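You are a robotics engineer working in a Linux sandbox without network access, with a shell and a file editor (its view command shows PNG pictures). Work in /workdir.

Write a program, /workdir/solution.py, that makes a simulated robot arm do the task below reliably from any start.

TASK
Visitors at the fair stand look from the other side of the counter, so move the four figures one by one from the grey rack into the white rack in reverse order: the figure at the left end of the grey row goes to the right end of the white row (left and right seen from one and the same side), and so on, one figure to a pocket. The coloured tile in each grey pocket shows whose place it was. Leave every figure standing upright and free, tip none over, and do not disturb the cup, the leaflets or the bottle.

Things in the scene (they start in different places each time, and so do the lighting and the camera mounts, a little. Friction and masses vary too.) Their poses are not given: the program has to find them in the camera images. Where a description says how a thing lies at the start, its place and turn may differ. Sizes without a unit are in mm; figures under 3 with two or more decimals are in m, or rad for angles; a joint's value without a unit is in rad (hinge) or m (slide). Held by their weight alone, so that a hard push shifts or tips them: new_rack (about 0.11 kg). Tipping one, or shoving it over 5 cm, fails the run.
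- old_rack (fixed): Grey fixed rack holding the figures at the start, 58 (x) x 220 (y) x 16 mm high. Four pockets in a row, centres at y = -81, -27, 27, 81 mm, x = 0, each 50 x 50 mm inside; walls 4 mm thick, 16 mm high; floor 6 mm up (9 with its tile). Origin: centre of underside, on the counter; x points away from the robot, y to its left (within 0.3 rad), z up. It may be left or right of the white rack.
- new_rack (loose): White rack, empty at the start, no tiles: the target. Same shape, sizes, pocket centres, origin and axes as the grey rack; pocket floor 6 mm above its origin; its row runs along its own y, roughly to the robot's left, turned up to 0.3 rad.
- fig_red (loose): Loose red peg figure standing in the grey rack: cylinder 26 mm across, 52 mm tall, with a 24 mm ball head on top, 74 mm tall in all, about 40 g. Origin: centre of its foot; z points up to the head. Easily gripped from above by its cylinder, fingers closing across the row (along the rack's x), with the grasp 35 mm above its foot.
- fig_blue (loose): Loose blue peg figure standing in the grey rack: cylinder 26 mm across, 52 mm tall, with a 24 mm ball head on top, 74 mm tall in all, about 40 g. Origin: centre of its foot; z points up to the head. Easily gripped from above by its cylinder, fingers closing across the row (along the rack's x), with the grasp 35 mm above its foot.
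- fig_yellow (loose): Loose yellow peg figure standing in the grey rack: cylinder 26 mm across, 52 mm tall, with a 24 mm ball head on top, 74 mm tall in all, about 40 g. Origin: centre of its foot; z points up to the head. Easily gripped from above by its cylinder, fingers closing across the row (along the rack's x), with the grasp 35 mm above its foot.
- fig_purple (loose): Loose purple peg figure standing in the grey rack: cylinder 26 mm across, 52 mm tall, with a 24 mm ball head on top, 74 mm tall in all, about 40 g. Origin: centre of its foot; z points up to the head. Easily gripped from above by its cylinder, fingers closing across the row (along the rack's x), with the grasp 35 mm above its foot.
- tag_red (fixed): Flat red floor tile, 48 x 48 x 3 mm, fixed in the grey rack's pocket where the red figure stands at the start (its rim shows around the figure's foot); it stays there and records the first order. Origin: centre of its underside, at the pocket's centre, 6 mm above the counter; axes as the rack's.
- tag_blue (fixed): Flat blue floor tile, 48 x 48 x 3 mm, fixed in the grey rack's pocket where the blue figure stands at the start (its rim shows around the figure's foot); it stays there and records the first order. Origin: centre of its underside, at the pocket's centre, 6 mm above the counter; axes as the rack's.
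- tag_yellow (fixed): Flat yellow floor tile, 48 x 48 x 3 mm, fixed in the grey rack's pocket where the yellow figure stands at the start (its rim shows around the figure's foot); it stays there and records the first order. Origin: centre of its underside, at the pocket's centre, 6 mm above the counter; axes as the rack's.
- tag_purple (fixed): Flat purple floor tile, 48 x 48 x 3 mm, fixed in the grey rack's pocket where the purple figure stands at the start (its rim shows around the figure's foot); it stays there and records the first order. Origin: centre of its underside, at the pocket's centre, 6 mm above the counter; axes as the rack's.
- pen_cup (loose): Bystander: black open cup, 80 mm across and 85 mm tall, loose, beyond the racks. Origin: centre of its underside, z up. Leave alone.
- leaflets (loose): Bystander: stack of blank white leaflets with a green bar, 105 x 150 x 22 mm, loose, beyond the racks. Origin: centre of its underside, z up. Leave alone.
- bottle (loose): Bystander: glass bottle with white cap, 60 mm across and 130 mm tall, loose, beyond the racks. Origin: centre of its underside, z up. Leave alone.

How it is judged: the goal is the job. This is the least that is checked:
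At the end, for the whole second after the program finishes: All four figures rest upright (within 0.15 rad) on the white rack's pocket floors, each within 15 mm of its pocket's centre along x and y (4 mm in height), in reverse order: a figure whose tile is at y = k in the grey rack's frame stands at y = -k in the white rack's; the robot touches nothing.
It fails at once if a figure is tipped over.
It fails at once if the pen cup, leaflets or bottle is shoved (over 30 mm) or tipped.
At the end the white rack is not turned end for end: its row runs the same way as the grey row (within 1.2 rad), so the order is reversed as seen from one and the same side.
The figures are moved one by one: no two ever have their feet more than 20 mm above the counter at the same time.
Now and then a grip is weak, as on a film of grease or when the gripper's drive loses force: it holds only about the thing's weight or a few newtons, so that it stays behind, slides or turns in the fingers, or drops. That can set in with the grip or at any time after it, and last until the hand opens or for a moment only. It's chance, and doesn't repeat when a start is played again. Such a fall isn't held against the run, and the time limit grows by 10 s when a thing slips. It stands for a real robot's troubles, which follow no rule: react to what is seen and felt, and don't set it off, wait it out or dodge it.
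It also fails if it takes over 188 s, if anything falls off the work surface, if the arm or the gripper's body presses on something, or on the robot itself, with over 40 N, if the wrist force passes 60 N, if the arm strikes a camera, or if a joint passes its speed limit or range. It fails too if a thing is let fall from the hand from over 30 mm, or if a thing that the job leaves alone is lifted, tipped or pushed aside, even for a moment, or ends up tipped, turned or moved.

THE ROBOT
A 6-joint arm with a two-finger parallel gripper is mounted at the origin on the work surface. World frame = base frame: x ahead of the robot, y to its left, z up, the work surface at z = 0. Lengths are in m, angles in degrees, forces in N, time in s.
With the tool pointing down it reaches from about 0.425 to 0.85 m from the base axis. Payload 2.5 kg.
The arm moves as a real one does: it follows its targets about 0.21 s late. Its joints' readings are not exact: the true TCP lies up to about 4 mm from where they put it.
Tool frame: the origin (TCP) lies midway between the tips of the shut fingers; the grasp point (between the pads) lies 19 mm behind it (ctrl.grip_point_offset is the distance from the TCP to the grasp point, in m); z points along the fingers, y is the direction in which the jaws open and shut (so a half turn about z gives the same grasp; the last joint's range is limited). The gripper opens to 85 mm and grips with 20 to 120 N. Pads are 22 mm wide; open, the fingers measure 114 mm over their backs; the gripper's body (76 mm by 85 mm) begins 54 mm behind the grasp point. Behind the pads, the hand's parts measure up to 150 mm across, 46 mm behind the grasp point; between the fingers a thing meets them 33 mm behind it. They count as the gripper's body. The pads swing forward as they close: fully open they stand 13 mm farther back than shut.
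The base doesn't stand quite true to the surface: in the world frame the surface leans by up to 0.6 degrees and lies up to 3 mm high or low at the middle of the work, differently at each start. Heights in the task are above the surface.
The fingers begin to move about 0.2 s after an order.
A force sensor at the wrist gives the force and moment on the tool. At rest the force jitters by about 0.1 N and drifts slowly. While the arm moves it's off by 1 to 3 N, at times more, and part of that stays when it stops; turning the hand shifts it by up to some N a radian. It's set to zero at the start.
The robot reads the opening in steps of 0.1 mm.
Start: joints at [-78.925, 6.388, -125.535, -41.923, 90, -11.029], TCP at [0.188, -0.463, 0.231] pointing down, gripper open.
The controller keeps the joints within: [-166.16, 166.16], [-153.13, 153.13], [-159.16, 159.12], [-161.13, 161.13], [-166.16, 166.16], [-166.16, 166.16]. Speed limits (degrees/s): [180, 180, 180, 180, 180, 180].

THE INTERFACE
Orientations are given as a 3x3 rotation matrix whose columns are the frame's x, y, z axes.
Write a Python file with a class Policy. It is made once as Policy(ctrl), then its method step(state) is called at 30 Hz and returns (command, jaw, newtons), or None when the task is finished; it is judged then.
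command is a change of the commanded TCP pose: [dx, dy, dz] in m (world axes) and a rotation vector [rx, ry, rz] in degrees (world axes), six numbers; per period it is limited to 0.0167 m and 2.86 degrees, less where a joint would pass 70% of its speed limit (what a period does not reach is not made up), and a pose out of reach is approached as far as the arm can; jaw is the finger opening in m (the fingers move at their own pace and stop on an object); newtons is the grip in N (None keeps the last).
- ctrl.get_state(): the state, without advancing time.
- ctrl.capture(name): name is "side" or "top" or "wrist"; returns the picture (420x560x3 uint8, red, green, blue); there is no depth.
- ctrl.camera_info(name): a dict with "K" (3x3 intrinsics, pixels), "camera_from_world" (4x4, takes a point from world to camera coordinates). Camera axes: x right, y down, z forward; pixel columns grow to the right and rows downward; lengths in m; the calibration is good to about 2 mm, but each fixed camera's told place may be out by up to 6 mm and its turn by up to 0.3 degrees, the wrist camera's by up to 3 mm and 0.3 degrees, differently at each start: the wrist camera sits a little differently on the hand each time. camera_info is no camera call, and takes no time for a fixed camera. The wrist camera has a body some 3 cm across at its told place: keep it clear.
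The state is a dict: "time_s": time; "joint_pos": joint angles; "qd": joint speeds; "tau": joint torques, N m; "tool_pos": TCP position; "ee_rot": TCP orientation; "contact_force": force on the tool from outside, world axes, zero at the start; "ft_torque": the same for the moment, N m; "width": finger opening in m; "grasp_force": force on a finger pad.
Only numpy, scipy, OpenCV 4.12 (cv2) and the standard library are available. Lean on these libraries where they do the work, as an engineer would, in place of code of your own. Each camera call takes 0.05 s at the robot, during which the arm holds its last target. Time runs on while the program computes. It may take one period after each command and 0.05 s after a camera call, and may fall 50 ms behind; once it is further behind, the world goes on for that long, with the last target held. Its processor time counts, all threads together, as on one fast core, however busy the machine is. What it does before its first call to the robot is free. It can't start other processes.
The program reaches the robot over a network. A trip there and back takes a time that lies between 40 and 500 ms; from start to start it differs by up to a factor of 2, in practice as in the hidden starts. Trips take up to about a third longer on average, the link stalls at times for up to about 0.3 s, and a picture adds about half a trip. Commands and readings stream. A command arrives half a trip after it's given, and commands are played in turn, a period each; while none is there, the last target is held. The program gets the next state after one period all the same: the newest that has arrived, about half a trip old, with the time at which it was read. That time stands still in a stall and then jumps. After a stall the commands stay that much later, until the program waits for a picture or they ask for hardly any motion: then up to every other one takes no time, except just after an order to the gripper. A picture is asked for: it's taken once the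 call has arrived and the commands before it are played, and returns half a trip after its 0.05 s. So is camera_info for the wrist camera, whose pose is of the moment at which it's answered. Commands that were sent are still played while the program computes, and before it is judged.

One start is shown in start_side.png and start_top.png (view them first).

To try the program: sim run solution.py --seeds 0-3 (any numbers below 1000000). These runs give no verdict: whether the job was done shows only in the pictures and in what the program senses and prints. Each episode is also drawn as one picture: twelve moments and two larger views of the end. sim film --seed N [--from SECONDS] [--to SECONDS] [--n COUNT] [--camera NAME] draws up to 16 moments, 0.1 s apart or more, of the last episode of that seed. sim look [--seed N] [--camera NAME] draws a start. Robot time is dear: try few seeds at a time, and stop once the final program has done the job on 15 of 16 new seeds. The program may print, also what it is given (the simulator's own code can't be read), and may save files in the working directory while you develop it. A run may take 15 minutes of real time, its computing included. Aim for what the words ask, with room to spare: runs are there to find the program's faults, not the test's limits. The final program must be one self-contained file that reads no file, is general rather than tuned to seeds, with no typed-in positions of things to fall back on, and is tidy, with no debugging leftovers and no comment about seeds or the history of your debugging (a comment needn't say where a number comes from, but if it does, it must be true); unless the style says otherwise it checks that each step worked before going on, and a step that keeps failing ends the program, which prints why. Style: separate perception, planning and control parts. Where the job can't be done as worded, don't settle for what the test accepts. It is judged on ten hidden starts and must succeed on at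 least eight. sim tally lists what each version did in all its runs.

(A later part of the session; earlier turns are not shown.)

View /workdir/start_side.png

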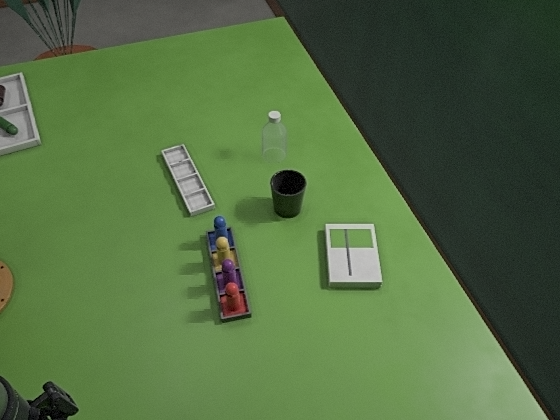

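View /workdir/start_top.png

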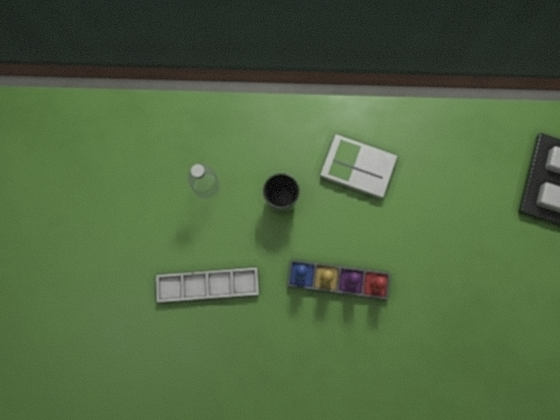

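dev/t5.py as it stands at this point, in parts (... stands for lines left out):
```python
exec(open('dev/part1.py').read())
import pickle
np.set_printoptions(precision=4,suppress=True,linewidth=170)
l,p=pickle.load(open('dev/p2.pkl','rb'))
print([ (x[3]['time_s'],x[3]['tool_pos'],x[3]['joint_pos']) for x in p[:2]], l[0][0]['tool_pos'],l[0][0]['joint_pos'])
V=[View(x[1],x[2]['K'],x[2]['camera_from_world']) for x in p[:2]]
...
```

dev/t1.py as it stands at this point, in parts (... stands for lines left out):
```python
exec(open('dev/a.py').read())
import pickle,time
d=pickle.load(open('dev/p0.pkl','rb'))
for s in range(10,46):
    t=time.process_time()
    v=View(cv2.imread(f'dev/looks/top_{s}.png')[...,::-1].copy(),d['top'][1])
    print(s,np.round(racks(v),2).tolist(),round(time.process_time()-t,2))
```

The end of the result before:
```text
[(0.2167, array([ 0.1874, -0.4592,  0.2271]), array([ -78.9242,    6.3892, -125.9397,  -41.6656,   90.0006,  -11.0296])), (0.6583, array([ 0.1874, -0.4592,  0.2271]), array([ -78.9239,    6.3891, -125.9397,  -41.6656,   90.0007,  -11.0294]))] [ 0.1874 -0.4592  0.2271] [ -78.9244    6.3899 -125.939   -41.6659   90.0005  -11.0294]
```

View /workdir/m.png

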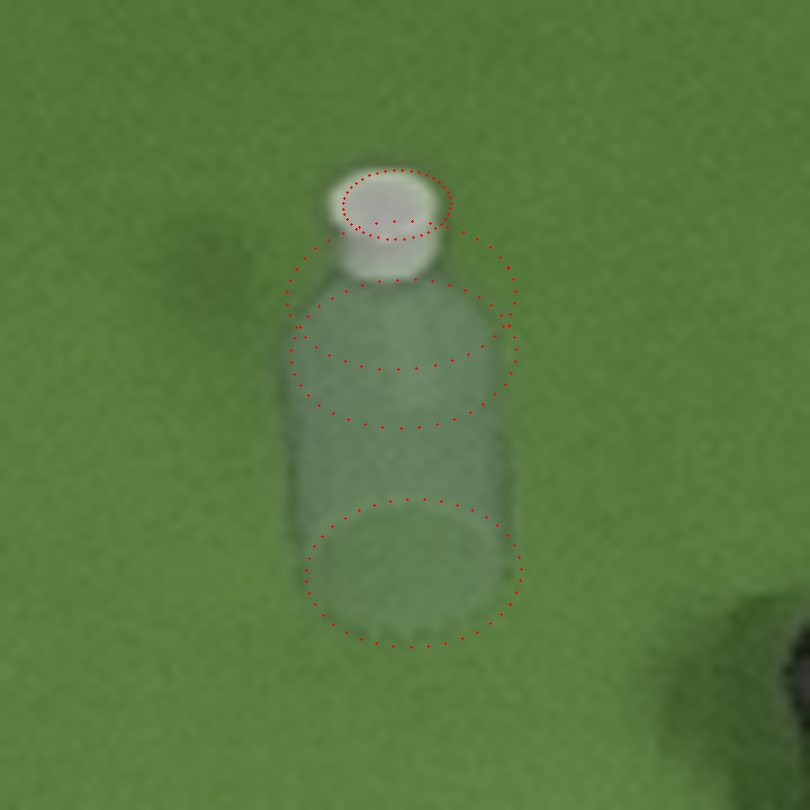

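```bash
cd /workdir; python3 - <<'E'
s=open('dev/part1.py').read()
s=s[:s.index('def find_standing')]
s=s.replace("yaws = np.arange(-np.pi / 2, np.pi / 2, np.pi / 20)","yaws = np.linspace(-0.9, 0.9, 13)")
s=s.replace("BOTTLE_RADIUS, BOTTLE_HEIGHT, CAP_RADIUS = 0.030, 0.130, 0.014","BOTTLE_RADIUS, BOTTLE_SHOULDER, BOTTLE_HEIGHT, CAP_RADIUS = 0.030, 0.110, 0.130, 0.014")
a=s.index("    def pocket_at"); b=s.index("@dataclass\nclass Figure")
s=s[:a]+'''    def distance(self, points):
        """Signed distance from points to the box."""
        over = np.abs(self.to_local(points) - UP * self.size[2] / 2) - self.size / 2
        return np.linalg.norm(np.maximum(over, 0), axis=-1) + np.minimum(over.max(axis=-1), 0)

    def covers(self, points, margin=0.0):
        """Whether points lie over the box's footprint, grown by a margin."""
        return (np.abs(self.to_local(points)[..., :2]) < self.size[:2] / 2 + margin).all(axis=-1)


'''+s[b:]
a=s.index("    def support_height"); b=s.index("# ------")
s=s[:a]+'''    def support_height(self, points):
        """Height at which a figure would stand at these places."""
        height = self.counter_height(points)
        for rack in (self.grey, self.white):
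            height = np.where(rack.covers(points), rack.origin[2] + rack.floor, height)
        return height

    def target(self, colour):
        """Where a figure belongs: the white pocket that mirrors its grey one."""
        return self.white.pocket(len(POCKET_Y) - 1 - self.homes[colour])

    def is_home(self, colour):
        figure = self.figures[colour]
        offset = (figure.foot - self.target(colour)) @ self.white.axes
        return figure.tilt < 0.1 and np.abs(offset[:2]).max() < 0.009


'''+s[b:]
s=s.replace("POCKET_HALF = 0.025\n","")
s=s.replace('''    def away_from(slab, gap):
        return (np.abs(slab.to_local(points)[..., :2]) > slab.size[:2] / 2 + gap).any(axis=-1)

''','').replace("away_from(grey, 0.025)","~grey.covers(points, 0.025)").replace("away_from(grey, 0.015) & away_from(white, 0.015)","~grey.covers(points, 0.015) & ~white.covers(points, 0.015)").replace("away_from(leaflets, 0.015)","~leaflets.covers(points, 0.015)")
s=s.replace("MIN_FIGURE_SCORE = 0.45","MIN_FIGURE_SCORE = 0.44")
s+='''def find_standing(views, colour, near, scene, reach):
    """A figure standing upright within reach of a point, or None."""
    def make_poses(p):
        feet = near + np.column_stack([p[0], p[1], 0 * p[0]])
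        feet[:, 2] = scene.support_height(feet)
        return feet, np.tile(UP, (len(feet), 1))

    figure, score = fit_figure(views, colour, make_poses, [(-reach, reach)] * 2, population=60)
    return figure if score > MIN_FIGURE_SCORE else None


def find_fallen(views, colour, near, scene):
    """A lying or leaning figure near a point, from two or more pictures, or None."""
    def make_poses(p):
        axes = np.column_stack([np.sin(p[3]) * np.cos(p[4]), np.sin(p[3]) * np.sin(p[4]), np.cos(p[3])])
        return p[:3].T - 0.7 * BODY_HEIGHT * axes, axes

    counter = scene.counter_height(near)
    box = [(near[0] - 0.025, near[0] + 0.025), (near[1] - 0.025, near[1] + 0.025),
           (counter + 0.008, counter + 0.058), (0.2, 2.1)]
    fits = [fit_figure(views, colour, make_poses, box + [(heading - 1.0, heading + 1.0)])
            for heading in np.arange(4) * np.pi / 2]
    figure, score = max(fits, key=lambda fit: fit[1])
    return figure if score > MIN_FIGURE_SCORE else None


def find_again(view, colour, figure):
    """A figure that may have shifted a little on its support since it was seen, or None."""
    def make_poses(p):
        return figure.foot + np.column_stack([p[0], p[1], 0 * p[0]]), np.tile(figure.axis, (p.shape[1], 1))

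    found, score = fit_figure([view], colour, make_poses, [(-0.012, 0.012)] * 2, population=60)
    return found if score > MIN_FIGURE_SCORE else None


def find_held(view, colour, tool, expected):
    """The pose in the tool frame of a figure between the pads, or None.

    A plain slide along its own axis is tried first; a turn in the fingers is
    believed only if it explains the picture clearly better.
    """
    head = expected.at(HEAD_HEIGHT) * [1, 0, 1]
    lean = np.arctan2(expected.axis[0], -expected.axis[2])

    def poses(shift, turn):
        axes = np.column_stack([np.sin(lean + turn), 0 * turn, -np.cos(lean + turn)])
        return transform(tool, head + shift - HEAD_HEIGHT * axes), axes @ tool[:3, :3].T

    def slid(p):
        return poses(np.outer(p[0], [0, 1, 0]) - np.outer(p[1], expected.axis), 0 * p[0])

    def turned(p):
        return poses(p[:3].T, p[3])

    sideways = (-0.006, 0.006)
    plain, plain_score = fit_figure([view], colour, slid, [sideways, (-0.012, 0.04)], population=40)
    free, free_score = fit_figure([view], colour, turned,
                                  [(-0.03, 0.03), sideways, (-0.02, 0.04), (-0.9, 0.9)], population=30)
    figure, score = (free, free_score) if free_score > plain_score + 0.07 else (plain, plain_score)
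    return figure.moved(np.linalg.inv(tool)) if score > MIN_FIGURE_SCORE else None


def find_colour(view, colour, scene, within, radius):
    """Rough place of the largest patch of a colour near a point, its tile aside, or None."""
    height = 0.025
    points = map_points()
    tile = scene.grey.pocket(scene.homes[colour])
    tile = view.back_project(view.project(tile), height)
    patch = view.plan_view(view.mask(colour) * (view.saturation > 0.3), height) > 0.5
    patch &= ~Slab(tile, scene.grey.yaw, np.array([0.054, 0.054, 0])).covers(points)
    patch &= np.linalg.norm((points - within)[..., :2], axis=-1) < radius
    patch = cv2.morphologyEx(patch.astype(np.uint8), cv2.MORPH_OPEN, np.ones((4, 4)))
    _, _, stats, centres = cv2.connectedComponentsWithStats(patch)
    areas = stats[1:, cv2.CC_STAT_AREA] * MAP_STEP ** 2
    areas = np.where((areas > 0.0002) & (areas < 0.004), areas, 0)
    if not areas.any():
        return None
    return np.append(MAP_CORNER + centres[1 + areas.argmax()][::-1] * MAP_STEP, height)


'''
s=s.replace("borderMode=cv2.BORDER_REPLICATE)","borderMode=border)").replace("def plan_view(self, layer, height):","def plan_view(self, layer, height, border=cv2.BORDER_REPLICATE):").replace("(view.saturation > 0.3), height) > 0.5","(view.saturation > 0.3), height, cv2.BORDER_CONSTANT) > 0.5")
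s+='''# ----------------------------------------------------------------------------
# Planning
#
# A tool pose is six numbers: the TCP's position, a tilt (the x and y of a
# rotation vector) and a yaw. With no tilt the tool points straight down and
# the yaw is the heading of its x axis.
# ----------------------------------------------------------------------------

SHOULDER_HEIGHT, UPPER_ARM, FOREARM = 0.3138, 0.354, 0.3016
WRIST_OFFSET, WRIST_LINK, TOOL_LENGTH = 0.0957, 0.227, 0.2328
HELD_OPENING, WORK_OPENING, WIDE_OPENING, FULL_OPENING = 0.026, 0.046, 0.060, 0.085
CARRY_HEIGHT = 0.026      # of a carried figure's foot: just over the rack walls
STANDOFF = 0.078          # straight run of the tool into and out of a grasp
# Room wanted between the robot and each kind of thing. Clearances are in these units.
ROOM_COUNTER, ROOM_FIGURE, ROOM_BYSTANDER, ROOM_BASE = 0.0025, 0.009, 0.016, 0.015
LEAST_CLEARANCE = 0.35


def tool_rotation(poses):
    poses = np.asarray(poses)
    tilt = Rotation.from_rotvec(poses[..., 3:6] * [1, 1, 0])
    return tilt * Rotation.from_rotvec(poses[..., 5:] * UP) * Rotation.from_rotvec([np.pi, 0, 0])


def tool_frame(pose):
    frame = np.eye(4)
    frame[:3, :3], frame[:3, 3] = tool_rotation(pose).as_matrix(), pose[:3]
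    return frame


def make_pose(position, rotation):
    tilt = unit(np.cross(-UP, rotation[:, 2])) * angle_between(-UP, rotation[:, 2])
    heading = Rotation.from_rotvec(-tilt).apply(rotation[:, 0])
    return np.array([*position, tilt[0], tilt[1], np.arctan2(heading[1], heading[0])])


def shifted(pose, offset):
    return pose + np.append(offset, [0, 0, 0])


def at_height(pose, height):
    return shifted(pose, UP * (height - pose[2]))


def backed_off(pose, distance=STANDOFF):
    return shifted(pose, -distance * tool_frame(pose)[:3, 2])


def along(path, step=0.008):
    """Closely spaced poses along a path of straight legs."""
    legs = [np.linspace(a, b, 2 + int(np.linalg.norm((b - a) * [1, 1, 1, 0.15, 0.15, 0.07]) / step))
            for a, b in zip(path, path[1:])]
    return np.concatenate(legs)


def arm_links(positions, rotations):
    """Wrist centres, fourth-joint centres and the room left by the joints' ranges and the base."""
    pointing = rotations[..., 2]
    wrist = positions - TOOL_LENGTH * pointing
    spread = np.maximum(np.hypot(wrist[:, 0], wrist[:, 1]), WRIST_OFFSET)
    swing = np.arctan2(wrist[:, 1], wrist[:, 0]) - np.arcsin(WRIST_OFFSET / spread)
    outward = np.column_stack([np.cos(swing), np.sin(swing), 0 * swing])
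    link = unit(np.cross(pointing, np.cross(UP, outward)))
    joint4 = wrist - WRIST_LINK * link
    radial, rise = (joint4 * outward).sum(axis=1), joint4[:, 2] - SHOULDER_HEIGHT
    span = np.hypot(radial, rise)
    elbow = np.arccos(np.clip((span ** 2 + FOREARM ** 2 - UPPER_ARM ** 2) / (2 * span * FOREARM), -1, 1))
    bend = np.arctan2((link * outward).sum(axis=1), link[:, 2]) - np.arctan2(radial, rise) - elbow
    tool_x = rotations[..., 0]
    roll = np.arctan2(-(tool_x * np.cross(link, pointing)).sum(axis=1), (tool_x * link).sum(axis=1))
    in_range = (abs(roll) < np.radians(158)) & (abs(bend) < np.radians(130)) & (span > 0.14) & (span < 0.63)
    return wrist, joint4, np.where(in_range, (radial - 0.16) / ROOM_BASE, -1.0)


def hand_spheres(opening, eye):
    """The hand and its camera as spheres (x, y, z, radius) in the tool frame."""
    half = opening / 2
    tip = np.sqrt(0.0575 ** 2 - (half - 0.0055) ** 2) - 0.0572
    knuckle = (half + 0.026, tip - 0.051)
    bars = [((half + 0.004, tip - 0.004), (half + 0.004, tip - 0.034), (-0.007, 0, 0.007), 0.004),
            ((half + 0.0075, tip - 0.024), knuckle, (-0.006, 0.006), 0.0075),
            (knuckle, (0.062, -0.102), (-0.005, 0.005), 0.008),
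            ((half + 0.008, tip - 0.045), (0.013, -0.102), (-0.013, 0.013), 0.007)]
    spheres = [[x, side * y, z, radius] for start, end, xs, radius in bars
               for (y, z), x, side in product(np.linspace(start, end, 5), xs, (-1, 1))]
    spheres += [[0.028 * np.cos(turn), 0.033 * np.sin(turn), z, 0.012]
                for turn, z in product(np.arange(12) * np.pi / 6, (-0.084, -0.104))]
    spheres += [[0, 0, -0.125, 0.046], [0, 0, -0.16, 0.048], [0, 0, -0.195, 0.055], [*eye, 0.028]]
    return np.array(spheres)


def cylinder_distance(points, base, radius, height):
    out = np.linalg.norm((points - base)[..., :2], axis=-1) - radius
    over = points[..., 2] - base[2] - height
    return np.hypot(np.maximum(out, 0), np.maximum(over, 0)) + np.minimum(np.maximum(out, over), 0)


def first_clear(candidates, clearance):
    """The first candidate with all the room wanted, else the roomiest usable one, else None."""
    best, best_room = None, LEAST_CLEARANCE
    for candidate in candidates:
        room = clearance(candidate)
        if room >= 1:
            return candidate
        if room > best_room + 0.05:
            best, best_room = candidate, room
    return best


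class Planner:
    def __init__(self, scene, eye, grip_point_offset):
        self.scene = scene
        self.eye = eye
        self.grip_point_offset = grip_point_offset

    def clearance(self, poses, opening, handled=None, held=None):
        """Least room over these poses; `handled` is the figure that the hand may touch."""
        scene, poses = self.scene, np.atleast_2d(poses)
        positions, rotations = poses[:, :3], tool_rotation(poses).as_matrix()
        wrist, joint4, arm_room = arm_links(positions, rotations)
        if arm_room.min() < 0:
            return -1.0
        spheres = hand_spheres(opening, self.eye)
        if held is not None:
            spheres = np.vstack([spheres, [[*held.at(h), BODY_RADIUS] for h in (0.009, 0.025, 0.04, HEAD_HEIGHT)]])
        points = positions[:, None] + spheres[:, :3] @ rotations.transpose(0, 2, 1)
        points = np.concatenate([points, np.linspace(wrist, joint4, 4, axis=1)], axis=1)
        radii = np.append(spheres[:, 3], [0.07, 0.07, 0.07, 0.09])

        gaps = [(points[..., 2] - scene.counter_height(points), ROOM_COUNTER),
                (scene.grey.distance(points), ROOM_COUNTER),
                (scene.white.distance(points), ROOM_COUNTER),
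                (scene.leaflets.distance(points), ROOM_BYSTANDER),
                (cylinder_distance(points, scene.cup, CUP_RADIUS, CUP_HEIGHT), ROOM_BYSTANDER),
                (cylinder_distance(points, scene.bottle, BOTTLE_RADIUS, BOTTLE_SHOULDER), ROOM_BYSTANDER),
                (cylinder_distance(points, scene.bottle, CAP_RADIUS, BOTTLE_HEIGHT), ROOM_BYSTANDER)]
        for colour, figure in scene.figures.items():
            if colour != handled:
                heights = np.clip((points - figure.foot) @ figure.axis, 0.009, HEAD_HEIGHT)
                nearest = figure.foot + heights[..., None] * figure.axis
                gaps.append((np.linalg.norm(points - nearest, axis=-1) - BODY_RADIUS, ROOM_FIGURE))
        return min(arm_room.min(), *((gap - radii).min() / room for gap, room in gaps))

    def viewpoint(self, point, yaw, height):
        """A pose from which the wrist camera sees a point, and a row through it, clear of the fingers."""
        pose = np.array([point[0], point[1], height, 0, 0, yaw - np.pi / 2])
        aim = np.array([self.eye[0] - 0.076, self.eye[1] - 0.011, 0])
        pose = shifted(pose, -tool_rotation(pose).apply(aim))
        outward = unit(pose[:3] * [1, 1, 0])
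        return shifted(pose, outward * max(0, 0.425 - pose[:3] @ outward))

    def transit(self, start, goal, opening):
        """A path for the empty hand: straight if that is clear, else over the top."""
        paths = [[start, goal]] + [[start, at_height(start, max(z, start[2])), at_height(goal, max(z, goal[2])), goal]
                                   for z in (0.12, 0.16, 0.22)]
        ends = self.clearance([start, goal], opening)
        path = first_clear(paths, lambda p: self.clearance(along(p, 0.015), opening) / np.clip(ends, 0.1, 1))
        if path is None:
            raise Failure("no clear path for the hand")
        return path

    def grasp(self, colour):
        """Tool pose and opening to grip a figure: as square as the room allows, and so
        that the tool need not lean far either now or when the figure is upright."""
        figure = self.scene.figures[colour]
        standing = figure.tilt < 0.1
        rack = self.scene.white if self.scene.white.covers(figure.foot) else self.scene.grey
        square = -rack.axes[:, 0] if standing else unit(np.cross(figure.axis, UP))
        options = []
        for turn, lean in product(np.radians(np.arange(-180, 180, 15)), np.radians(np.arange(-60, 61, 15))):
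            jaws = Rotation.from_rotvec(figure.axis * turn).apply(square)
            pointing = Rotation.from_rotvec(jaws * lean).apply(-figure.axis)
            tilt = angle_between(pointing, -UP)
            if tilt > np.radians(62):
                continue
            rotation = np.column_stack([np.cross(jaws, pointing), jaws, pointing])
            grip = figure.at(0.042 - 0.008 * abs(lean)) + self.grip_point_offset * pointing
            for lift in (0.0,) if standing else (0.0, 0.004, 0.008, 0.0105):
                pose = make_pose(grip + lift * UP, rotation)
                cost = (max(tilt, abs(lean)) * 2 + abs(np.sin(turn)) + 0.25 * abs(pose[5] + np.pi / 2)
                        + 20 * lift + (0 if standing else 0.5 * max(0, -rotation[2, 0])))
                for opening in (WORK_OPENING,) if standing else (WIDE_OPENING, WORK_OPENING):
                    options.append((cost - 5 * opening, pose, opening))

        def clearance(option):
            _, pose, opening = option
            room = self.clearance(pose, HELD_OPENING, colour)
            if room < LEAST_CLEARANCE:
                return room
            return min(room, self.clearance(along([backed_off(pose), pose], 0.012), opening, colour))

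        option = first_clear(sorted(options, key=lambda option: option[0]), clearance)
        if option is None:
            raise Failure(f"no room to grip the {colour} figure")
        return option[1:]

    def free_spots(self, point):
        """Level places for a foot near a point, nearest first: free pockets and bare counter."""
        scene = self.scene
        offsets = np.array([[x, y, 0] for x, y in product(np.arange(-6, 7) * 0.02, repeat=2)])
        spots = point + offsets
        spots = spots[~(scene.grey.covers(spots, 0.02) | scene.white.covers(spots, 0.02)
                        | scene.leaflets.covers(spots, 0.04))]
        for rack, index in product((scene.grey, scene.white), range(len(POCKET_Y))):
            inside = np.clip((point - rack.pocket(index)) @ rack.axes, -0.006, 0.006)
            spots = np.vstack([spots, rack.pocket(index) + rack.axes @ inside])
        spots[:, 2] = scene.support_height(spots)
        return spots[np.argsort(np.linalg.norm((spots - point)[:, :2], axis=1))]

    def set_down(self, colour, held, spots, heading, start):
        """The tool pose that stands the held figure upright on the first spot with room, or None.

        Poses with the yaw `heading` are tried first.
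        """
        lean = np.arctan2(held.axis[0], -held.axis[2])
        level = Rotation.from_rotvec([0, lean, 0])
        turns = sorted(np.radians(np.arange(-165, 180, 15)), key=abs)

        def poses():
            for spot in spots:
                if all(np.linalg.norm((figure.at(0.03) - spot)[:2]) > 0.035
                       for other, figure in self.scene.figures.items() if other != colour):
                    for turn in turns:
                        rotation = tool_rotation([0, 0, 0, 0, 0, heading + turn]) * level
                        yield make_pose(spot - rotation.apply(held.foot), rotation.as_matrix())

        def clearance(pose):
            room = self.clearance(pose, WORK_OPENING, colour)
            if room < LEAST_CLEARANCE or self.clearance(np.linspace(start, pose, 8) * [0, 0, 0, 0, 0, 1]
                                                        + [0.6, 0, 1 / 3, 0, 0, 0], HELD_OPENING) < -1:
                return min(room, 0)
            return min(room, self.clearance(along([pose, backed_off(pose)], 0.012), WORK_OPENING, colour))

        return first_clear(poses(), clearance)

    def lifted(self, pose, held):
        """The pose raised until the held figure is at carrying height."""
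        figure = held.moved(tool_frame(pose))
        lowest = min(figure.foot[2], figure.at(HEAD_HEIGHT)[2]) - BODY_RADIUS * np.sin(figure.tilt)
        return shifted(pose, UP * (self.scene.counter_height(figure.foot) + CARRY_HEIGHT - lowest))

    def carry(self, colour, held, start, goal):
        """A path between two poses at carrying height.

        It stays low, so that a figure that slips has not far to fall, and goes
        round the racks; it goes over the top only if there is no way round.
        """
        scene = self.scene
        racks = (scene.grey, scene.white)

        def beside(pose):
            foot = held.moved(tool_frame(pose)).foot
            return [shifted(pose, rack.axes[:, 0] * side) for rack in racks if rack.covers(foot)
                    for side in (-0.065, 0.065)] or [pose]

        def length(path):
            return np.linalg.norm(np.diff(np.array(path)[:, :3], axis=0), axis=1).sum()

        corners = [rack.to_world([x, y, 0])[:2] for rack, x, y in product(racks, (-0.07, 0.07), (-0.13, 0.13))]
        paths = []
        for out, entry in product(beside(start), beside(goal)):
            paths.append([start, out, entry, goal])
            paths += [[start, out, np.append(corner, (out + entry)[2:] / 2), entry, goal] for corner in corners]
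        paths = sorted(paths, key=length)[:20]
        paths += [[start, shifted(start, UP * rise), shifted(goal, UP * rise), goal]
                  for rise in (0.03, 0.075, 0.13)]
        ends = np.clip(self.clearance([start, goal], HELD_OPENING, colour, held), 0.1, 1)
        path = first_clear(paths, lambda p: self.clearance(along(p, 0.012), HELD_OPENING, colour, held) / ends)
        if path is None:
            raise Failure(f"no clear path for the {colour} figure")
        return path


# ----------------------------------------------------------------------------
# Control
#
# Methods that take time are generators of one command per period.
# ----------------------------------------------------------------------------

RATE = 30
STILL = np.zeros(6)
TRAVEL_SPEED, CARRY_SPEED, APPROACH_SPEED, CREEP_SPEED = 0.30, 0.18, 0.08, 0.008
TILT_SPEED, YAW_SPEED = np.radians(35), np.radians(65)
GRIP_NEWTONS, TOUCH_NEWTONS, BUMP_NEWTONS = 40, 2.5, 15
LONGEST_DELAY = 1.3       # s from a command to the reading that shows its effect


class Arm:
    def __init__(self, ctrl):
        self.ctrl = ctrl
        self.state = ctrl.get_state()
        self.pose = self.measured_pose()       # as commanded
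        self.jaw = FULL_OPENING
        self.grip_width = None
        info = ctrl.camera_info("wrist")
        self.intrinsics = np.array(info["K"])
        self.state = ctrl.get_state()
        self.camera_from_tool = np.array(info["camera_from_world"]) @ self.frame

    @property
    def time(self):
        return self.state["time_s"]

    @property
    def force(self):
        return np.array(self.state["contact_force"])

    @property
    def frame(self):
        return tool_frame(self.measured_pose())

    def measured_pose(self):
        return make_pose(self.state["tool_pos"], np.array(self.state["ee_rot"]))

    def wrist_view(self):
        image = self.ctrl.capture("wrist")
        self.state = self.ctrl.get_state()
        return View(image, self.intrinsics, self.camera_from_tool @ np.linalg.inv(self.frame))

    def fixed_view(self, name):
        info = self.ctrl.camera_info(name)
        return View(self.ctrl.capture(name), np.array(info["K"]), np.array(info["camera_from_world"]))

    @staticmethod
    def change(start, end):
        turn = tool_rotation(end) * tool_rotation(start).inv()
        return np.append(end[:3] - start[:3], turn.as_rotvec(degrees=True))

    def stream(self, path, speed, stop):
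        """Command a path with rounded corners; returns False if `stop` cut it short."""
        path = np.array([self.pose, *path])
        legs = np.diff(path, axis=0)
        durations = np.max([np.linalg.norm(legs[:, :3], axis=1) / speed,
                            np.linalg.norm(legs[:, 3:5], axis=1) / TILT_SPEED,
                            np.abs(legs[:, 5]) / YAW_SPEED], axis=0)
        times = np.append(0, np.cumsum(durations + 1e-6))
        ramp = int(RATE * min(0.1 + speed, 0.35))
        ticks = np.arange(1 - ramp, times[-1] * RATE + ramp) / RATE
        poses = np.column_stack([np.convolve(np.interp(ticks, times, column), np.ones(ramp) / ramp, "valid")
                                 for column in path.T])
        for pose in poses:
            if stop():
                return False
            command, self.pose = self.change(self.pose, pose), pose
            yield command
        return True

    def settle(self, tolerance=0.001, stop=lambda: False):
        """Wait until the arm is at the commanded pose, making up for an offset that persists."""
        for _ in range(3):
            began = self.time
            while self.time < began + LONGEST_DELAY or np.abs(self.state["qd"]).max() > 1.0:
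                error = self.change(self.measured_pose(), self.pose)
                if np.linalg.norm(error[:3]) < tolerance and np.linalg.norm(error[3:]) < 200 * tolerance:
                    return True
                if stop():
                    return False
                yield STILL
            for _ in range(8):
                yield error / 8
        raise Failure("the arm does not reach its commanded pose")

    def move(self, path, speed, tolerance=0.001):
        """Follow a path through free space; returns False if a held figure slipped on the way."""
        rest = self.force

        def bumped():
            return np.linalg.norm(self.force - rest) > BUMP_NEWTONS

        def stop():
            return bumped() or self.slipping()

        arrived = (yield from self.stream(path, speed, stop)) and (yield from self.settle(tolerance, stop))
        if bumped():
            yield from self.relieve()
            raise Failure("the hand ran into something")
        if not arrived:
            yield from self.rest()
        return arrived

    def rest(self):
        """Wait until every command has been played and the arm stands still."""
        began = self.time
        while self.time < began + 0.7 or (np.abs(self.state["qd"]).max() > 1.0 and self.time < began + 2):
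            yield STILL

    def relieve(self):
        """Take back what was commanded beyond the place at which the hand was stopped."""
        yield from self.stream([self.measured_pose()], APPROACH_SPEED / 2, lambda: False)

    def feel_down(self, goal, overrun):
        """Creep to a pose and at most `overrun` below it; returns whether something was touched."""
        rest = self.force[2]

        def touched():
            return self.force[2] - rest > TOUCH_NEWTONS

        for depth in np.arange(0, overrun + 1e-6, 0.002):
            yield from self.stream([shifted(goal, -UP * depth)], CREEP_SPEED, touched)
            began = self.time
            while (not touched() and self.state["tool_pos"][2] > self.pose[2] + 0.0006
                   and self.time < began + LONGEST_DELAY):
                yield STILL
            if touched():
                yield from self.relieve()
                return True
        return False

    def open(self, opening):
        self.jaw, self.grip_width = opening, None
        began = self.time
        while abs(self.state["width"] - opening) > 0.002:
            if self.time > began + 4:
                raise Failure("the gripper does not open")
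            yield STILL

    def grip(self):
        """Close the fingers; returns whether they are pressing on a figure's body."""
        self.jaw = 0.0
        began, firm = self.time, 0
        while firm < 5 and self.time < began + 2.2:
            firm = firm + 1 if self.state["grasp_force"] > 0.8 * GRIP_NEWTONS else 0
            yield STILL
        self.grip_width = self.state["width"]
        return firm == 5 and abs(self.grip_width - HELD_OPENING) < 0.004

    def slipping(self):
        return self.grip_width is not None and (abs(self.state["width"] - self.grip_width) > 0.001
                                                or self.state["grasp_force"] < 0.5 * GRIP_NEWTONS)


# ----------------------------------------------------------------------------
# The job
# ----------------------------------------------------------------------------

SURVEY_HEIGHT = 0.18
MOST_TRIES = 5


class Policy:
    def __init__(self, ctrl):
        self.arm = Arm(ctrl)
        self.parked = self.arm.pose
        self.scene = self.planner = None
        self.job = self.run(ctrl.grip_point_offset)

    def step(self, state):
        self.arm.state = state
        try:
            return next(self.job), self.arm.jaw, GRIP_NEWTONS
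        except StopIteration:
            self.say("done: all four figures stand in the white rack in reverse order")
        except Failure as failure:
            self.say(f"giving up: {failure}")
        return None

    def say(self, text):
        print(f"{self.arm.time:6.1f} s  {text}")

    def run(self, grip_point_offset):
        self.scene = scene = find_scene(self.arm.fixed_view("top"))
        eye = np.linalg.inv(self.arm.camera_from_tool)[:3, 3]
        self.planner = Planner(scene, eye, grip_point_offset)
        yield from self.survey()
        tries = dict.fromkeys(scene.homes, 0)
        while waiting := self.waiting():
            colour = waiting[0]
            tries[colour] += 1
            if tries[colour] > MOST_TRIES:
                raise Failure(f"the {colour} figure is not in its pocket after {MOST_TRIES} tries")
            yield from self.transfer(colour)
            if not self.waiting():
                yield from self.check_white_rack()

    def waiting(self):
        """Figures still to be moved: strays first, then along the grey row."""
        scene = self.scene
        return sorted((colour for colour in scene.homes if not scene.is_home(colour)),
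                      key=lambda c: (scene.figures[c].tilt < 0.1 and bool(scene.grey.covers(scene.figures[c].foot)),
                                     scene.homes[c]))

    def go(self, pose, opening, tolerance=0.001):
        """Take the empty hand to a pose."""
        path = self.planner.transit(self.arm.pose, pose, max(opening, self.arm.jaw))
        if opening < self.arm.jaw:
            self.arm.jaw = opening
        yield from self.arm.move(path[1:], TRAVEL_SPEED, tolerance)
        yield from self.arm.open(opening)

    def measure_rack(self, rack):
        """Look at a rack from above; returns its pose and the picture."""
        for height in SURVEY_HEIGHT + np.array([0, 0.04, 0.08]):
            yield from self.go(self.planner.viewpoint(rack.origin, rack.yaw, height), FULL_OPENING)
            view = self.arm.wrist_view()
            if measured := fit_rack(view, rack):
                return measured, view
        raise Failure("cannot make out a rack's outline with the wrist camera")

    def survey(self):
        """Measure both racks and read the order of the figures."""
        scene = self.scene
        rough = (scene.white.origin + scene.grey.origin) / 2
        scene.white, _ = yield from self.measure_rack(scene.white)
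        scene.grey, view = yield from self.measure_rack(scene.grey)
        top_camera_error = (scene.white.origin + scene.grey.origin) / 2 - rough
        for origin in (scene.cup, scene.bottle, scene.leaflets.origin):
            origin += top_camera_error
        scene.homes = read_order(view, scene.grey)
        if scene.homes is None:
            raise Failure("cannot read the order of the colours in the grey rack")
        for colour, index in scene.homes.items():
            pocket = scene.grey.pocket(index)
            scene.figures[colour] = find_standing([view], colour, pocket, scene, 0.011) or Figure(pocket, UP)
        self.say("grey row, right to left: " + ", ".join(sorted(scene.homes, key=scene.homes.get)))

    def check_white_rack(self):
        """Measure the white rack anew, and the figures that should be standing in it."""
        scene = self.scene
        placed = [colour for colour in scene.homes if scene.is_home(colour)]
        scene.white, view = yield from self.measure_rack(scene.white)
        for colour in placed:
            if figure := find_standing([view], colour, scene.target(colour), scene, 0.013):
                scene.figures[colour] = figure
            else:
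                yield from self.locate(colour)

    def locate(self, colour):
        """Find a figure that is not where it was thought to be, standing or fallen."""
        scene = self.scene
        near = scene.figures.pop(colour).at(0.03)
        for attempt in range(3):
            if attempt == 1:
                yield from self.go(self.parked, FULL_OPENING, tolerance=0.01)
                seen = find_colour(self.arm.fixed_view("top"), colour, scene, near, 0.35)
                near = scene.grey.pocket(scene.homes[colour]) if seen is None else seen
            views = []
            for offset in (0.035, -0.035):
                yield from self.go(self.planner.viewpoint(near + [0, offset, 0], 0, 0.16), FULL_OPENING)
                views.append(self.arm.wrist_view())
                seen = find_colour(views[-1], colour, scene, near, 0.2)
                near = near if seen is None else seen
            figure = find_standing(views, colour, near, scene, 0.04) or find_fallen(views, colour, near, scene)
            if figure:
                scene.figures[colour] = figure
                self.say(f"found the {colour} figure " + ("standing" if figure.tilt < 0.1 else "fallen over"))
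                return
        raise Failure(f"cannot find the {colour} figure")

    def transfer(self, colour):
        """One try at moving a figure; its pose in the scene is up to date afterwards."""
        held = yield from self.pick(colour)
        if held is None:
            return
        undisturbed = yield from self.deliver(colour, held)
        yield from self.let_go()
        view = self.arm.wrist_view()
        figure = find_standing([view], colour, self.scene.figures[colour].foot, self.scene, 0.014)
        if figure:
            self.scene.figures[colour] = figure
        else:
            yield from self.locate(colour)
        if not (undisturbed and figure) and self.scene.white.covers(self.scene.figures[colour].foot, 0.06):
            yield from self.check_white_rack()
        if self.scene.is_home(colour):
            self.say(f"the {colour} figure stands in its pocket")

    def pick(self, colour):
        """Grip a figure; returns its pose in the tool frame, or None if that failed."""
        arm, scene = self.arm, self.scene
        pose, opening = self.planner.grasp(colour)
        yield from self.go(backed_off(pose), opening)
        figure = find_again(arm.wrist_view(), colour, scene.figures[colour])
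        if figure is None:
            self.say(f"the {colour} figure is not where it was")
            yield from self.locate(colour)
            return None
        pose = shifted(pose, figure.foot - scene.figures[colour].foot)
        scene.figures[colour] = figure
        if figure.tilt < 0.1:
            yield from arm.move([backed_off(pose), pose], APPROACH_SPEED)
        else:
            above = shifted(pose, UP * 0.005)
            yield from arm.move([backed_off(above), above], APPROACH_SPEED)
            if (yield from arm.feel_down(pose, 0)):
                yield from arm.move([shifted(arm.pose, UP * 0.003)], APPROACH_SPEED)
        held = figure.moved(np.linalg.inv(tool_frame(arm.pose)))
        if (yield from arm.grip()):
            return held
        self.say(f"no firm grip on the {colour} figure")
        yield from self.let_go(opening)
        return None

    def let_go(self, opening=WORK_OPENING):
        yield from self.arm.open(opening)
        yield from self.arm.move([backed_off(self.arm.pose)], 1.5 * APPROACH_SPEED)

    def look_in_hand(self, colour, held):
        """The held figure's pose now (None if it is gone) and whether it has kept its place."""
        arm = self.arm
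        view = arm.wrist_view()
        seen = find_held(view, colour, arm.frame, held) if arm.state["width"] > 0.015 else None
        self.scene.figures[colour] = (seen or held).moved(arm.frame)
        if seen is None:
            return None, False
        shift = (seen.foot - held.foot) * [1, 0, 1]
        if np.linalg.norm(shift) < 0.004 and angle_between(seen.axis, held.axis) < 0.07:
            return Figure(held.foot + [0, seen.foot[1] - held.foot[1], 0], seen.axis), not arm.slipping()
        return seen, False

    def deliver(self, colour, held):
        """Carry the held figure to its pocket and lower it; returns whether it never slipped."""
        arm, scene, planner = self.arm, self.scene, self.planner
        yield from arm.move([planner.lifted(arm.pose, held)], APPROACH_SPEED, tolerance=0.004)
        held, secure = self.look_in_hand(colour, held)
        if secure:
            goal = planner.set_down(colour, held, [scene.target(colour)], scene.white.yaw - np.pi / 2)
            if goal is None:
                spots = planner.free_spots(scene.figures[colour].foot)[::4]
                goal = planner.set_down(colour, held, spots, arm.pose[5])
            if goal is None:
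                raise Failure(f"no room to set the {colour} figure down")
        while secure:
            path = planner.carry(colour, held, arm.pose, planner.lifted(goal, held))
            arrived = yield from arm.move(path[1:-1], CARRY_SPEED, tolerance=0.004)
            held, secure = self.look_in_hand(colour, held)
            if secure and arrived:
                if (yield from arm.move(path[-1:], 1.5 * APPROACH_SPEED, tolerance=0.002)):
                    held, secure = self.look_in_hand(colour, held)
                    if secure:
                        return (yield from self.lower(colour, held, goal))
                else:
                    held, secure = self.look_in_hand(colour, held)
        if held is None:
            self.say(f"the {colour} figure has dropped")
        else:
            self.say(f"the {colour} figure is slipping; setting it down")
            yield from self.rescue(colour, held)
        return False

    def lower(self, colour, held, goal):
        """Lower the held figure onto its support; returns whether that was felt where expected."""
        arm = self.arm
        if arm.pose[2] > goal[2] + 0.005:
            yield from arm.move([shifted(goal, UP * 0.004)], APPROACH_SPEED / 2)
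        touched = yield from arm.feel_down(goal, 0.006)
        self.scene.figures[colour] = held.moved(tool_frame(goal))
        return touched and abs(arm.pose[2] - goal[2]) < 0.004

    def rescue(self, colour, held):
        """Stand a slipping figure on the nearest level spot, so that it can be gripped afresh."""
        arm = self.arm
        arm.grip_width = None
        foot = self.scene.figures[colour].foot
        goal = self.planner.set_down(colour, held, self.planner.free_spots(foot)[:12], arm.pose[5])
        if goal is None:
            raise Failure(f"no room to set the slipping {colour} figure down")
        spot = held.moved(tool_frame(goal)).foot
        yield from arm.move([shifted(goal, UP * max(foot[2] - spot[2], 0.004))], APPROACH_SPEED)
        yield from self.lower(colour, held, goal)
'''
s=s.replace('''    def set_down(self, colour, held, spots, heading, start):''','''    def set_down(self, colour, held, spots, heading):''')
s=s.replace('''            if room < LEAST_CLEARANCE or self.clearance(np.linspace(start, pose, 8) * [0, 0, 0, 0, 0, 1]
                                                        + [0.6, 0, 1 / 3, 0, 0, 0], HELD_OPENING) < -1:
                return min(room, 0)
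''','''            if room < LEAST_CLEARANCE:
                return room
''')
open('solution.py','w').write(s)
E
cat > dev/t6.py <<'E'
import sys;sys.path.insert(0,'.')
from solution import *
import pickle,time
np.set_printoptions(precision=4,suppress=True,linewidth=170)
d=pickle.load(open('dev/p0.pkl','rb')); i=d['top'][1]
eye=np.array([.0682,.0234,-.1434])
for s in range(10,46):
    im=cv2.imread(f'dev/looks/top_{s}.png')
    sc=find_scene(View(im[...,::-1].copy(),i['K'],i['camera_from_world']))
    sc.homes=dict(zip(HUE_BANDS_DEG,range(4))); sc.figures={c:Figure(sc.grey.pocket(k),UP) for c,k in sc.homes.items()}
    P=Planner(sc,eye,.0187); out=[];t=time.process_time()
    try:
      for c in sc.homes:
        g,o=P.grasp(c); held=sc.figures[c].moved(np.linalg.inv(tool_frame(g)))
        goal=P.set_down(c,held,[sc.target(c)],sc.white.yaw-np.pi/2)
        if goal is None: out.append('NOGOAL r=%.3f'%np.hypot(*sc.target(c)[:2]));continue
        p=P.carry(c,held,P.lifted(g,held),P.lifted(goal,held))
        out.append('%4.0f/%2.0f %.1f|%4.0f %.1f|n%d z%.2f'%(np.degrees(g[5]-sc.grey.yaw)+90,np.degrees(np.hypot(*g[3:5])),P.clearance(g,o,c),np.degrees(goal[5]-sc.white.yaw)+90,P.clearance(goal,o,c),len(p),max(q[2] for q in p)))
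        sc.figures[c]=held.moved(tool_frame(goal))
    except Failure as f: out.append(str(f)+' r=%.3f'%np.hypot(*sc.figures[c].foot[:2]))
    print(s,'  '.join(out),round(time.process_time()-t,2))
l,p=pickle.load(open('dev/p2.pkl','rb'))
st=[x[0] for x in l[::300]]
print(arm_links(np.array([s['tool_pos'] for s in st]),np.array([s['ee_rot'] for s in st])))
h=Figure(np.array([0,0,.02]),unit(np.array([.5,0,-1]))); g=P.set_down('red',h,[np.array([.55,0,0])],-1.57);print(h.moved(tool_frame(g)))
E
python3 dev/t6.py
```

```text
10    0/ 0 3.0|   0 6.3|n4 z0.05     0/ 0 3.0|   0 3.0|n4 z0.05     0/ 0 3.0|   0 3.0|n4 z0.05     0/ 0 5.6|   0 3.0|n4 z0.05 0.11
11   -0/ 0 3.0|   0 2.3|n4 z0.05    -0/ 0 3.0|   0 3.0|n4 z0.05    -0/ 0 3.0|   0 3.0|n4 z0.05    -0/ 0 7.0|   0 3.0|n4 z0.05 0.15
12   -0/ 0 3.0|   0 6.3|n4 z0.05    -0/ 0 3.0|   0 3.0|n4 z0.05    -0/ 0 3.0|   0 3.0|n4 z0.05    -0/ 0 6.9|   0 3.0|n5 z0.05 0.15
13    0/ 0 3.0| -30 1.3|n4 z0.05     0/ 0 3.0|   0 2.2|n4 z0.05     0/ 0 3.0|   0 3.0|n4 z0.05     0/ 0 7.5|   0 3.0|n4 z0.05 0.14
14    0/ 0 3.0|   0 3.7|n4 z0.05     0/ 0 3.0|   0 3.0|n4 z0.05     0/ 0 3.0|   0 2.7|n5 z0.05     0/ 0 7.5|   0 2.6|n5 z0.05 0.19
15    0/ 0 3.0|   0 6.3|n4 z0.05     0/ 0 3.0|   0 3.0|n4 z0.05     0/ 0 3.0|   0 3.0|n4 z0.05     0/ 0 7.5|   0 3.0|n4 z0.05 0.11
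16 NOGOAL r=0.382     0/ 0 3.0|   0 0.5|n4 z0.05     0/ 0 3.0|   0 2.5|n5 z0.05     0/ 0 5.0|   0 3.0|n4 z0.05 0.15
17   -0/ 0 3.0|   0 6.3|n4 z0.05    -0/ 0 3.0|   0 3.0|n4 z0.05    -0/ 0 3.0|   0 3.0|n4 z0.05    -0/ 0 5.2|   0 3.0|n4 z0.05 0.11
18    0/ 0 3.0|   0 4.8|n4 z0.05     0/ 0 3.0|   0 3.0|n4 z0.05     0/ 0 3.0|   0 3.0|n4 z0.05     0/ 0 7.5|   0 2.9|n4 z0.12 0.22
19    0/ 0 3.0|   0 6.0|n4 z0.05     0/ 0 3.0|   0 3.0|n4 z0.05     0/ 0 3.0|   0 3.0|n4 z0.05     0/ 0 6.0|   0 3.0|n4 z0.05 0.11
20    0/ 0 3.0|   0 2.0|n4 z0.05     0/ 0 3.0|   0 3.0|n4 z0.05   -15/ 0 1.3|   0 3.0|n4 z0.05    45/ 0 1.0|   0 3.0|n4 z0.05 0.13
21    0/ 0 3.0|   0 6.3|n4 z0.05     0/ 0 3.0|   0 3.0|n4 z0.05     0/ 0 3.0|   0 3.0|n4 z0.05     0/ 0 7.5|   0 3.0|n4 z0.05 0.12
22    0/ 0 3.0|   0 6.3|n4 z0.05     0/ 0 3.0|   0 3.0|n4 z0.05     0/ 0 3.0|   0 3.0|n5 z0.05     0/ 0 7.5|   0 3.0|n5 z0.05 0.13
23    0/ 0 3.0|   0 4.6|n4 z0.05     0/ 0 3.0|   0 3.0|n4 z0.05     0/ 0 3.0|   0 3.0|n4 z0.05     0/ 0 7.5|   0 3.0|n4 z0.05 0.13
24    0/ 0 3.0|   0 6.0|n4 z0.05     0/ 0 3.0|   0 3.0|n4 z0.05     0/ 0 3.0|   0 3.0|n4 z0.05     0/ 0 7.5|   0 3.0|n4 z0.05 0.12
25    0/ 0 3.0|   0 6.3|n5 z0.05     0/ 0 3.0|   0 3.0|n5 z0.05     0/ 0 3.0|   0 3.0|n4 z0.05     0/ 0 5.3|   0 3.0|n4 z0.05 0.16
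26    0/ 0 3.0|  45 1.1|n4 z0.05     0/ 0 3.0| -15 1.7|n4 z0.05     0/ 0 2.7|   0 1.1|n4 z0.05     0/ 0 2.6| -45 0.8|n4 z0.05 0.12
27    0/ 0 3.0|   0 6.3|n4 z0.05     0/ 0 3.0|   0 3.0|n4 z0.05     0/ 0 3.0|   0 3.0|n4 z0.05     0/ 0 7.5|   0 3.0|n4 z0.05 0.11
28   -0/ 0 3.0|   0 6.3|n5 z0.05    -0/ 0 3.0|   0 3.0|n4 z0.05    -0/ 0 3.0|   0 3.0|n4 z0.05    -0/ 0 6.0|   0 3.0|n4 z0.05 0.11
29   -0/ 0 3.0|   0 6.3|n5 z0.05    -0/ 0 3.0|   0 3.0|n4 z0.05    -0/ 0 3.0|   0 3.0|n4 z0.05    -0/ 0 4.9|   0 3.0|n4 z0.05 0.13
30    0/ 0 3.0|  15 1.7|n4 z0.05     0/ 0 2.1| -30 1.0|n4 z0.05     0/ 0 1.5|   0 2.0|n4 z0.05     0/ 0 1.3|   0 1.9|n4 z0.05 0.11
31    0/ 0 3.0|   0 2.5|n4 z0.05     0/ 0 2.7|   0 1.9|n4 z0.05   -30/ 0 1.7|   0 3.0|n4 z0.05    15/ 0 1.4|   0 3.0|n4 z0.05 0.12
32   -0/ 0 3.0|   0 6.3|n4 z0.05    -0/ 0 3.0|   0 3.0|n4 z0.05    -0/ 0 3.0|   0 3.0|n4 z0.05   -15/ 0 1.5|   0 3.0|n4 z0.05 0.12
33    0/ 0 3.0|   0 6.3|n4 z0.05     0/ 0 3.0|   0 3.0|n4 z0.05     0/ 0 3.0|   0 3.0|n4 z0.05     0/ 0 6.1|   0 3.0|n4 z0.05 0.1
34   -0/ 0 3.0|   0 6.3|n4 z0.05    -0/ 0 3.0|   0 3.0|n4 z0.05    -0/ 0 3.0|   0 3.0|n4 z0.05    -0/ 0 5.0|   0 3.0|n4 z0.05 0.11
35   -0/ 0 3.0|   0 0.7|n4 z0.05    -0/ 0 3.0|   0 3.0|n4 z0.05    -0/ 0 3.0|   0 3.0|n4 z0.05    -0/ 0 5.1|   0 3.0|n4 z0.05 0.14
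36   -0/ 0 3.0|   0 6.3|n4 z0.05    -0/ 0 3.0|   0 3.0|n4 z0.05    -0/ 0 3.0|   0 3.0|n4 z0.05    -0/ 0 5.6|   0 3.0|n4 z0.05 0.11
37   -0/ 0 3.0|   0 2.2|n4 z0.05    -0/ 0 3.0|   0 2.8|n4 z0.05    -0/ 0 3.0|   0 3.0|n4 z0.05    -0/ 0 7.5|   0 3.0|n4 z0.05 0.1
38    0/ 0 3.0|   0 6.3|n5 z0.05     0/ 0 2.1|   0 3.0|n4 z0.05     0/ 0 2.7|   0 3.0|n4 z0.05     0/ 0 4.4|   0 3.0|n4 z0.05 0.13
39    0/ 0 3.0|   0 4.6|n4 z0.05     0/ 0 3.0|   0 3.0|n4 z0.05     0/ 0 3.0|   0 2.5|n4 z0.05     0/ 0 5.5|   0 3.0|n4 z0.05 0.1
40    0/ 0 3.0|   0 4.2|n4 z0.05     0/ 0 3.0|   0 3.0|n5 z0.05     0/ 0 3.0|   0 3.0|n5 z0.05     0/ 0 5.9|   0 3.0|n5 z0.05 0.15
41    0/ 0 3.0|   0 6.3|n4 z0.05     0/ 0 3.0|   0 3.0|n4 z0.05     0/ 0 3.0|   0 3.0|n4 z0.05     0/ 0 6.1|   0 3.0|n4 z0.05 0.12
42   -0/ 0 3.0|   0 6.3|n4 z0.05    -0/ 0 3.0|   0 3.0|n4 z0.05    -0/ 0 3.0|   0 3.0|n4 z0.05    -0/ 0 7.5|   0 3.0|n4 z0.05 0.14
43    0/ 0 3.0|   0 6.3|n4 z0.05     0/ 0 3.0|   0 3.0|n4 z0.05     0/ 0 3.0|   0 3.0|n4 z0.05     0/ 0 5.3|   0 3.0|n4 z0.05 0.15
44    0/ 0 3.0|   0 6.3|n4 z0.05     0/ 0 3.0|   0 3.0|n4 z0.05     0/ 0 3.0|   0 3.0|n4 z0.05     0/ 0 3.2|   0 3.0|n4 z0.05 0.13
45   -0/ 0 3.0|   0 6.3|n4 z0.05    -0/ 0 3.0|   0 3.0|n4 z0.05    -0/ 0 3.0|   0 3.0|n4 z0.05    -0/ 0 6.6|   0 3.0|n4 z0.05 0.13
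(array([[ 0.1879, -0.4618,  0.4599],
       [ 0.472 ,  0.2139,  0.4626],
       [ 0.4774,  0.2405,  0.2659],
       [ 0.4514, -0.2283,  0.3628],
       [ 0.4513, -0.2281,  0.3526]]), array([[ 0.1443, -0.2391,  0.4625],
       [ 0.2515,  0.16  ,  0.4626],
       [ 0.2597,  0.1763,  0.2658],
       [ 0.2719, -0.0894,  0.3628],
       [ 0.2718, -0.0892,  0.3527]]), array([6.822 , 8.1509, 9.2625, 7.3145, 7.3032]))
Figure(foot=array([0.55, 0.  , 0.  ]), axis=array([ 0., -0.,  1.]))
```

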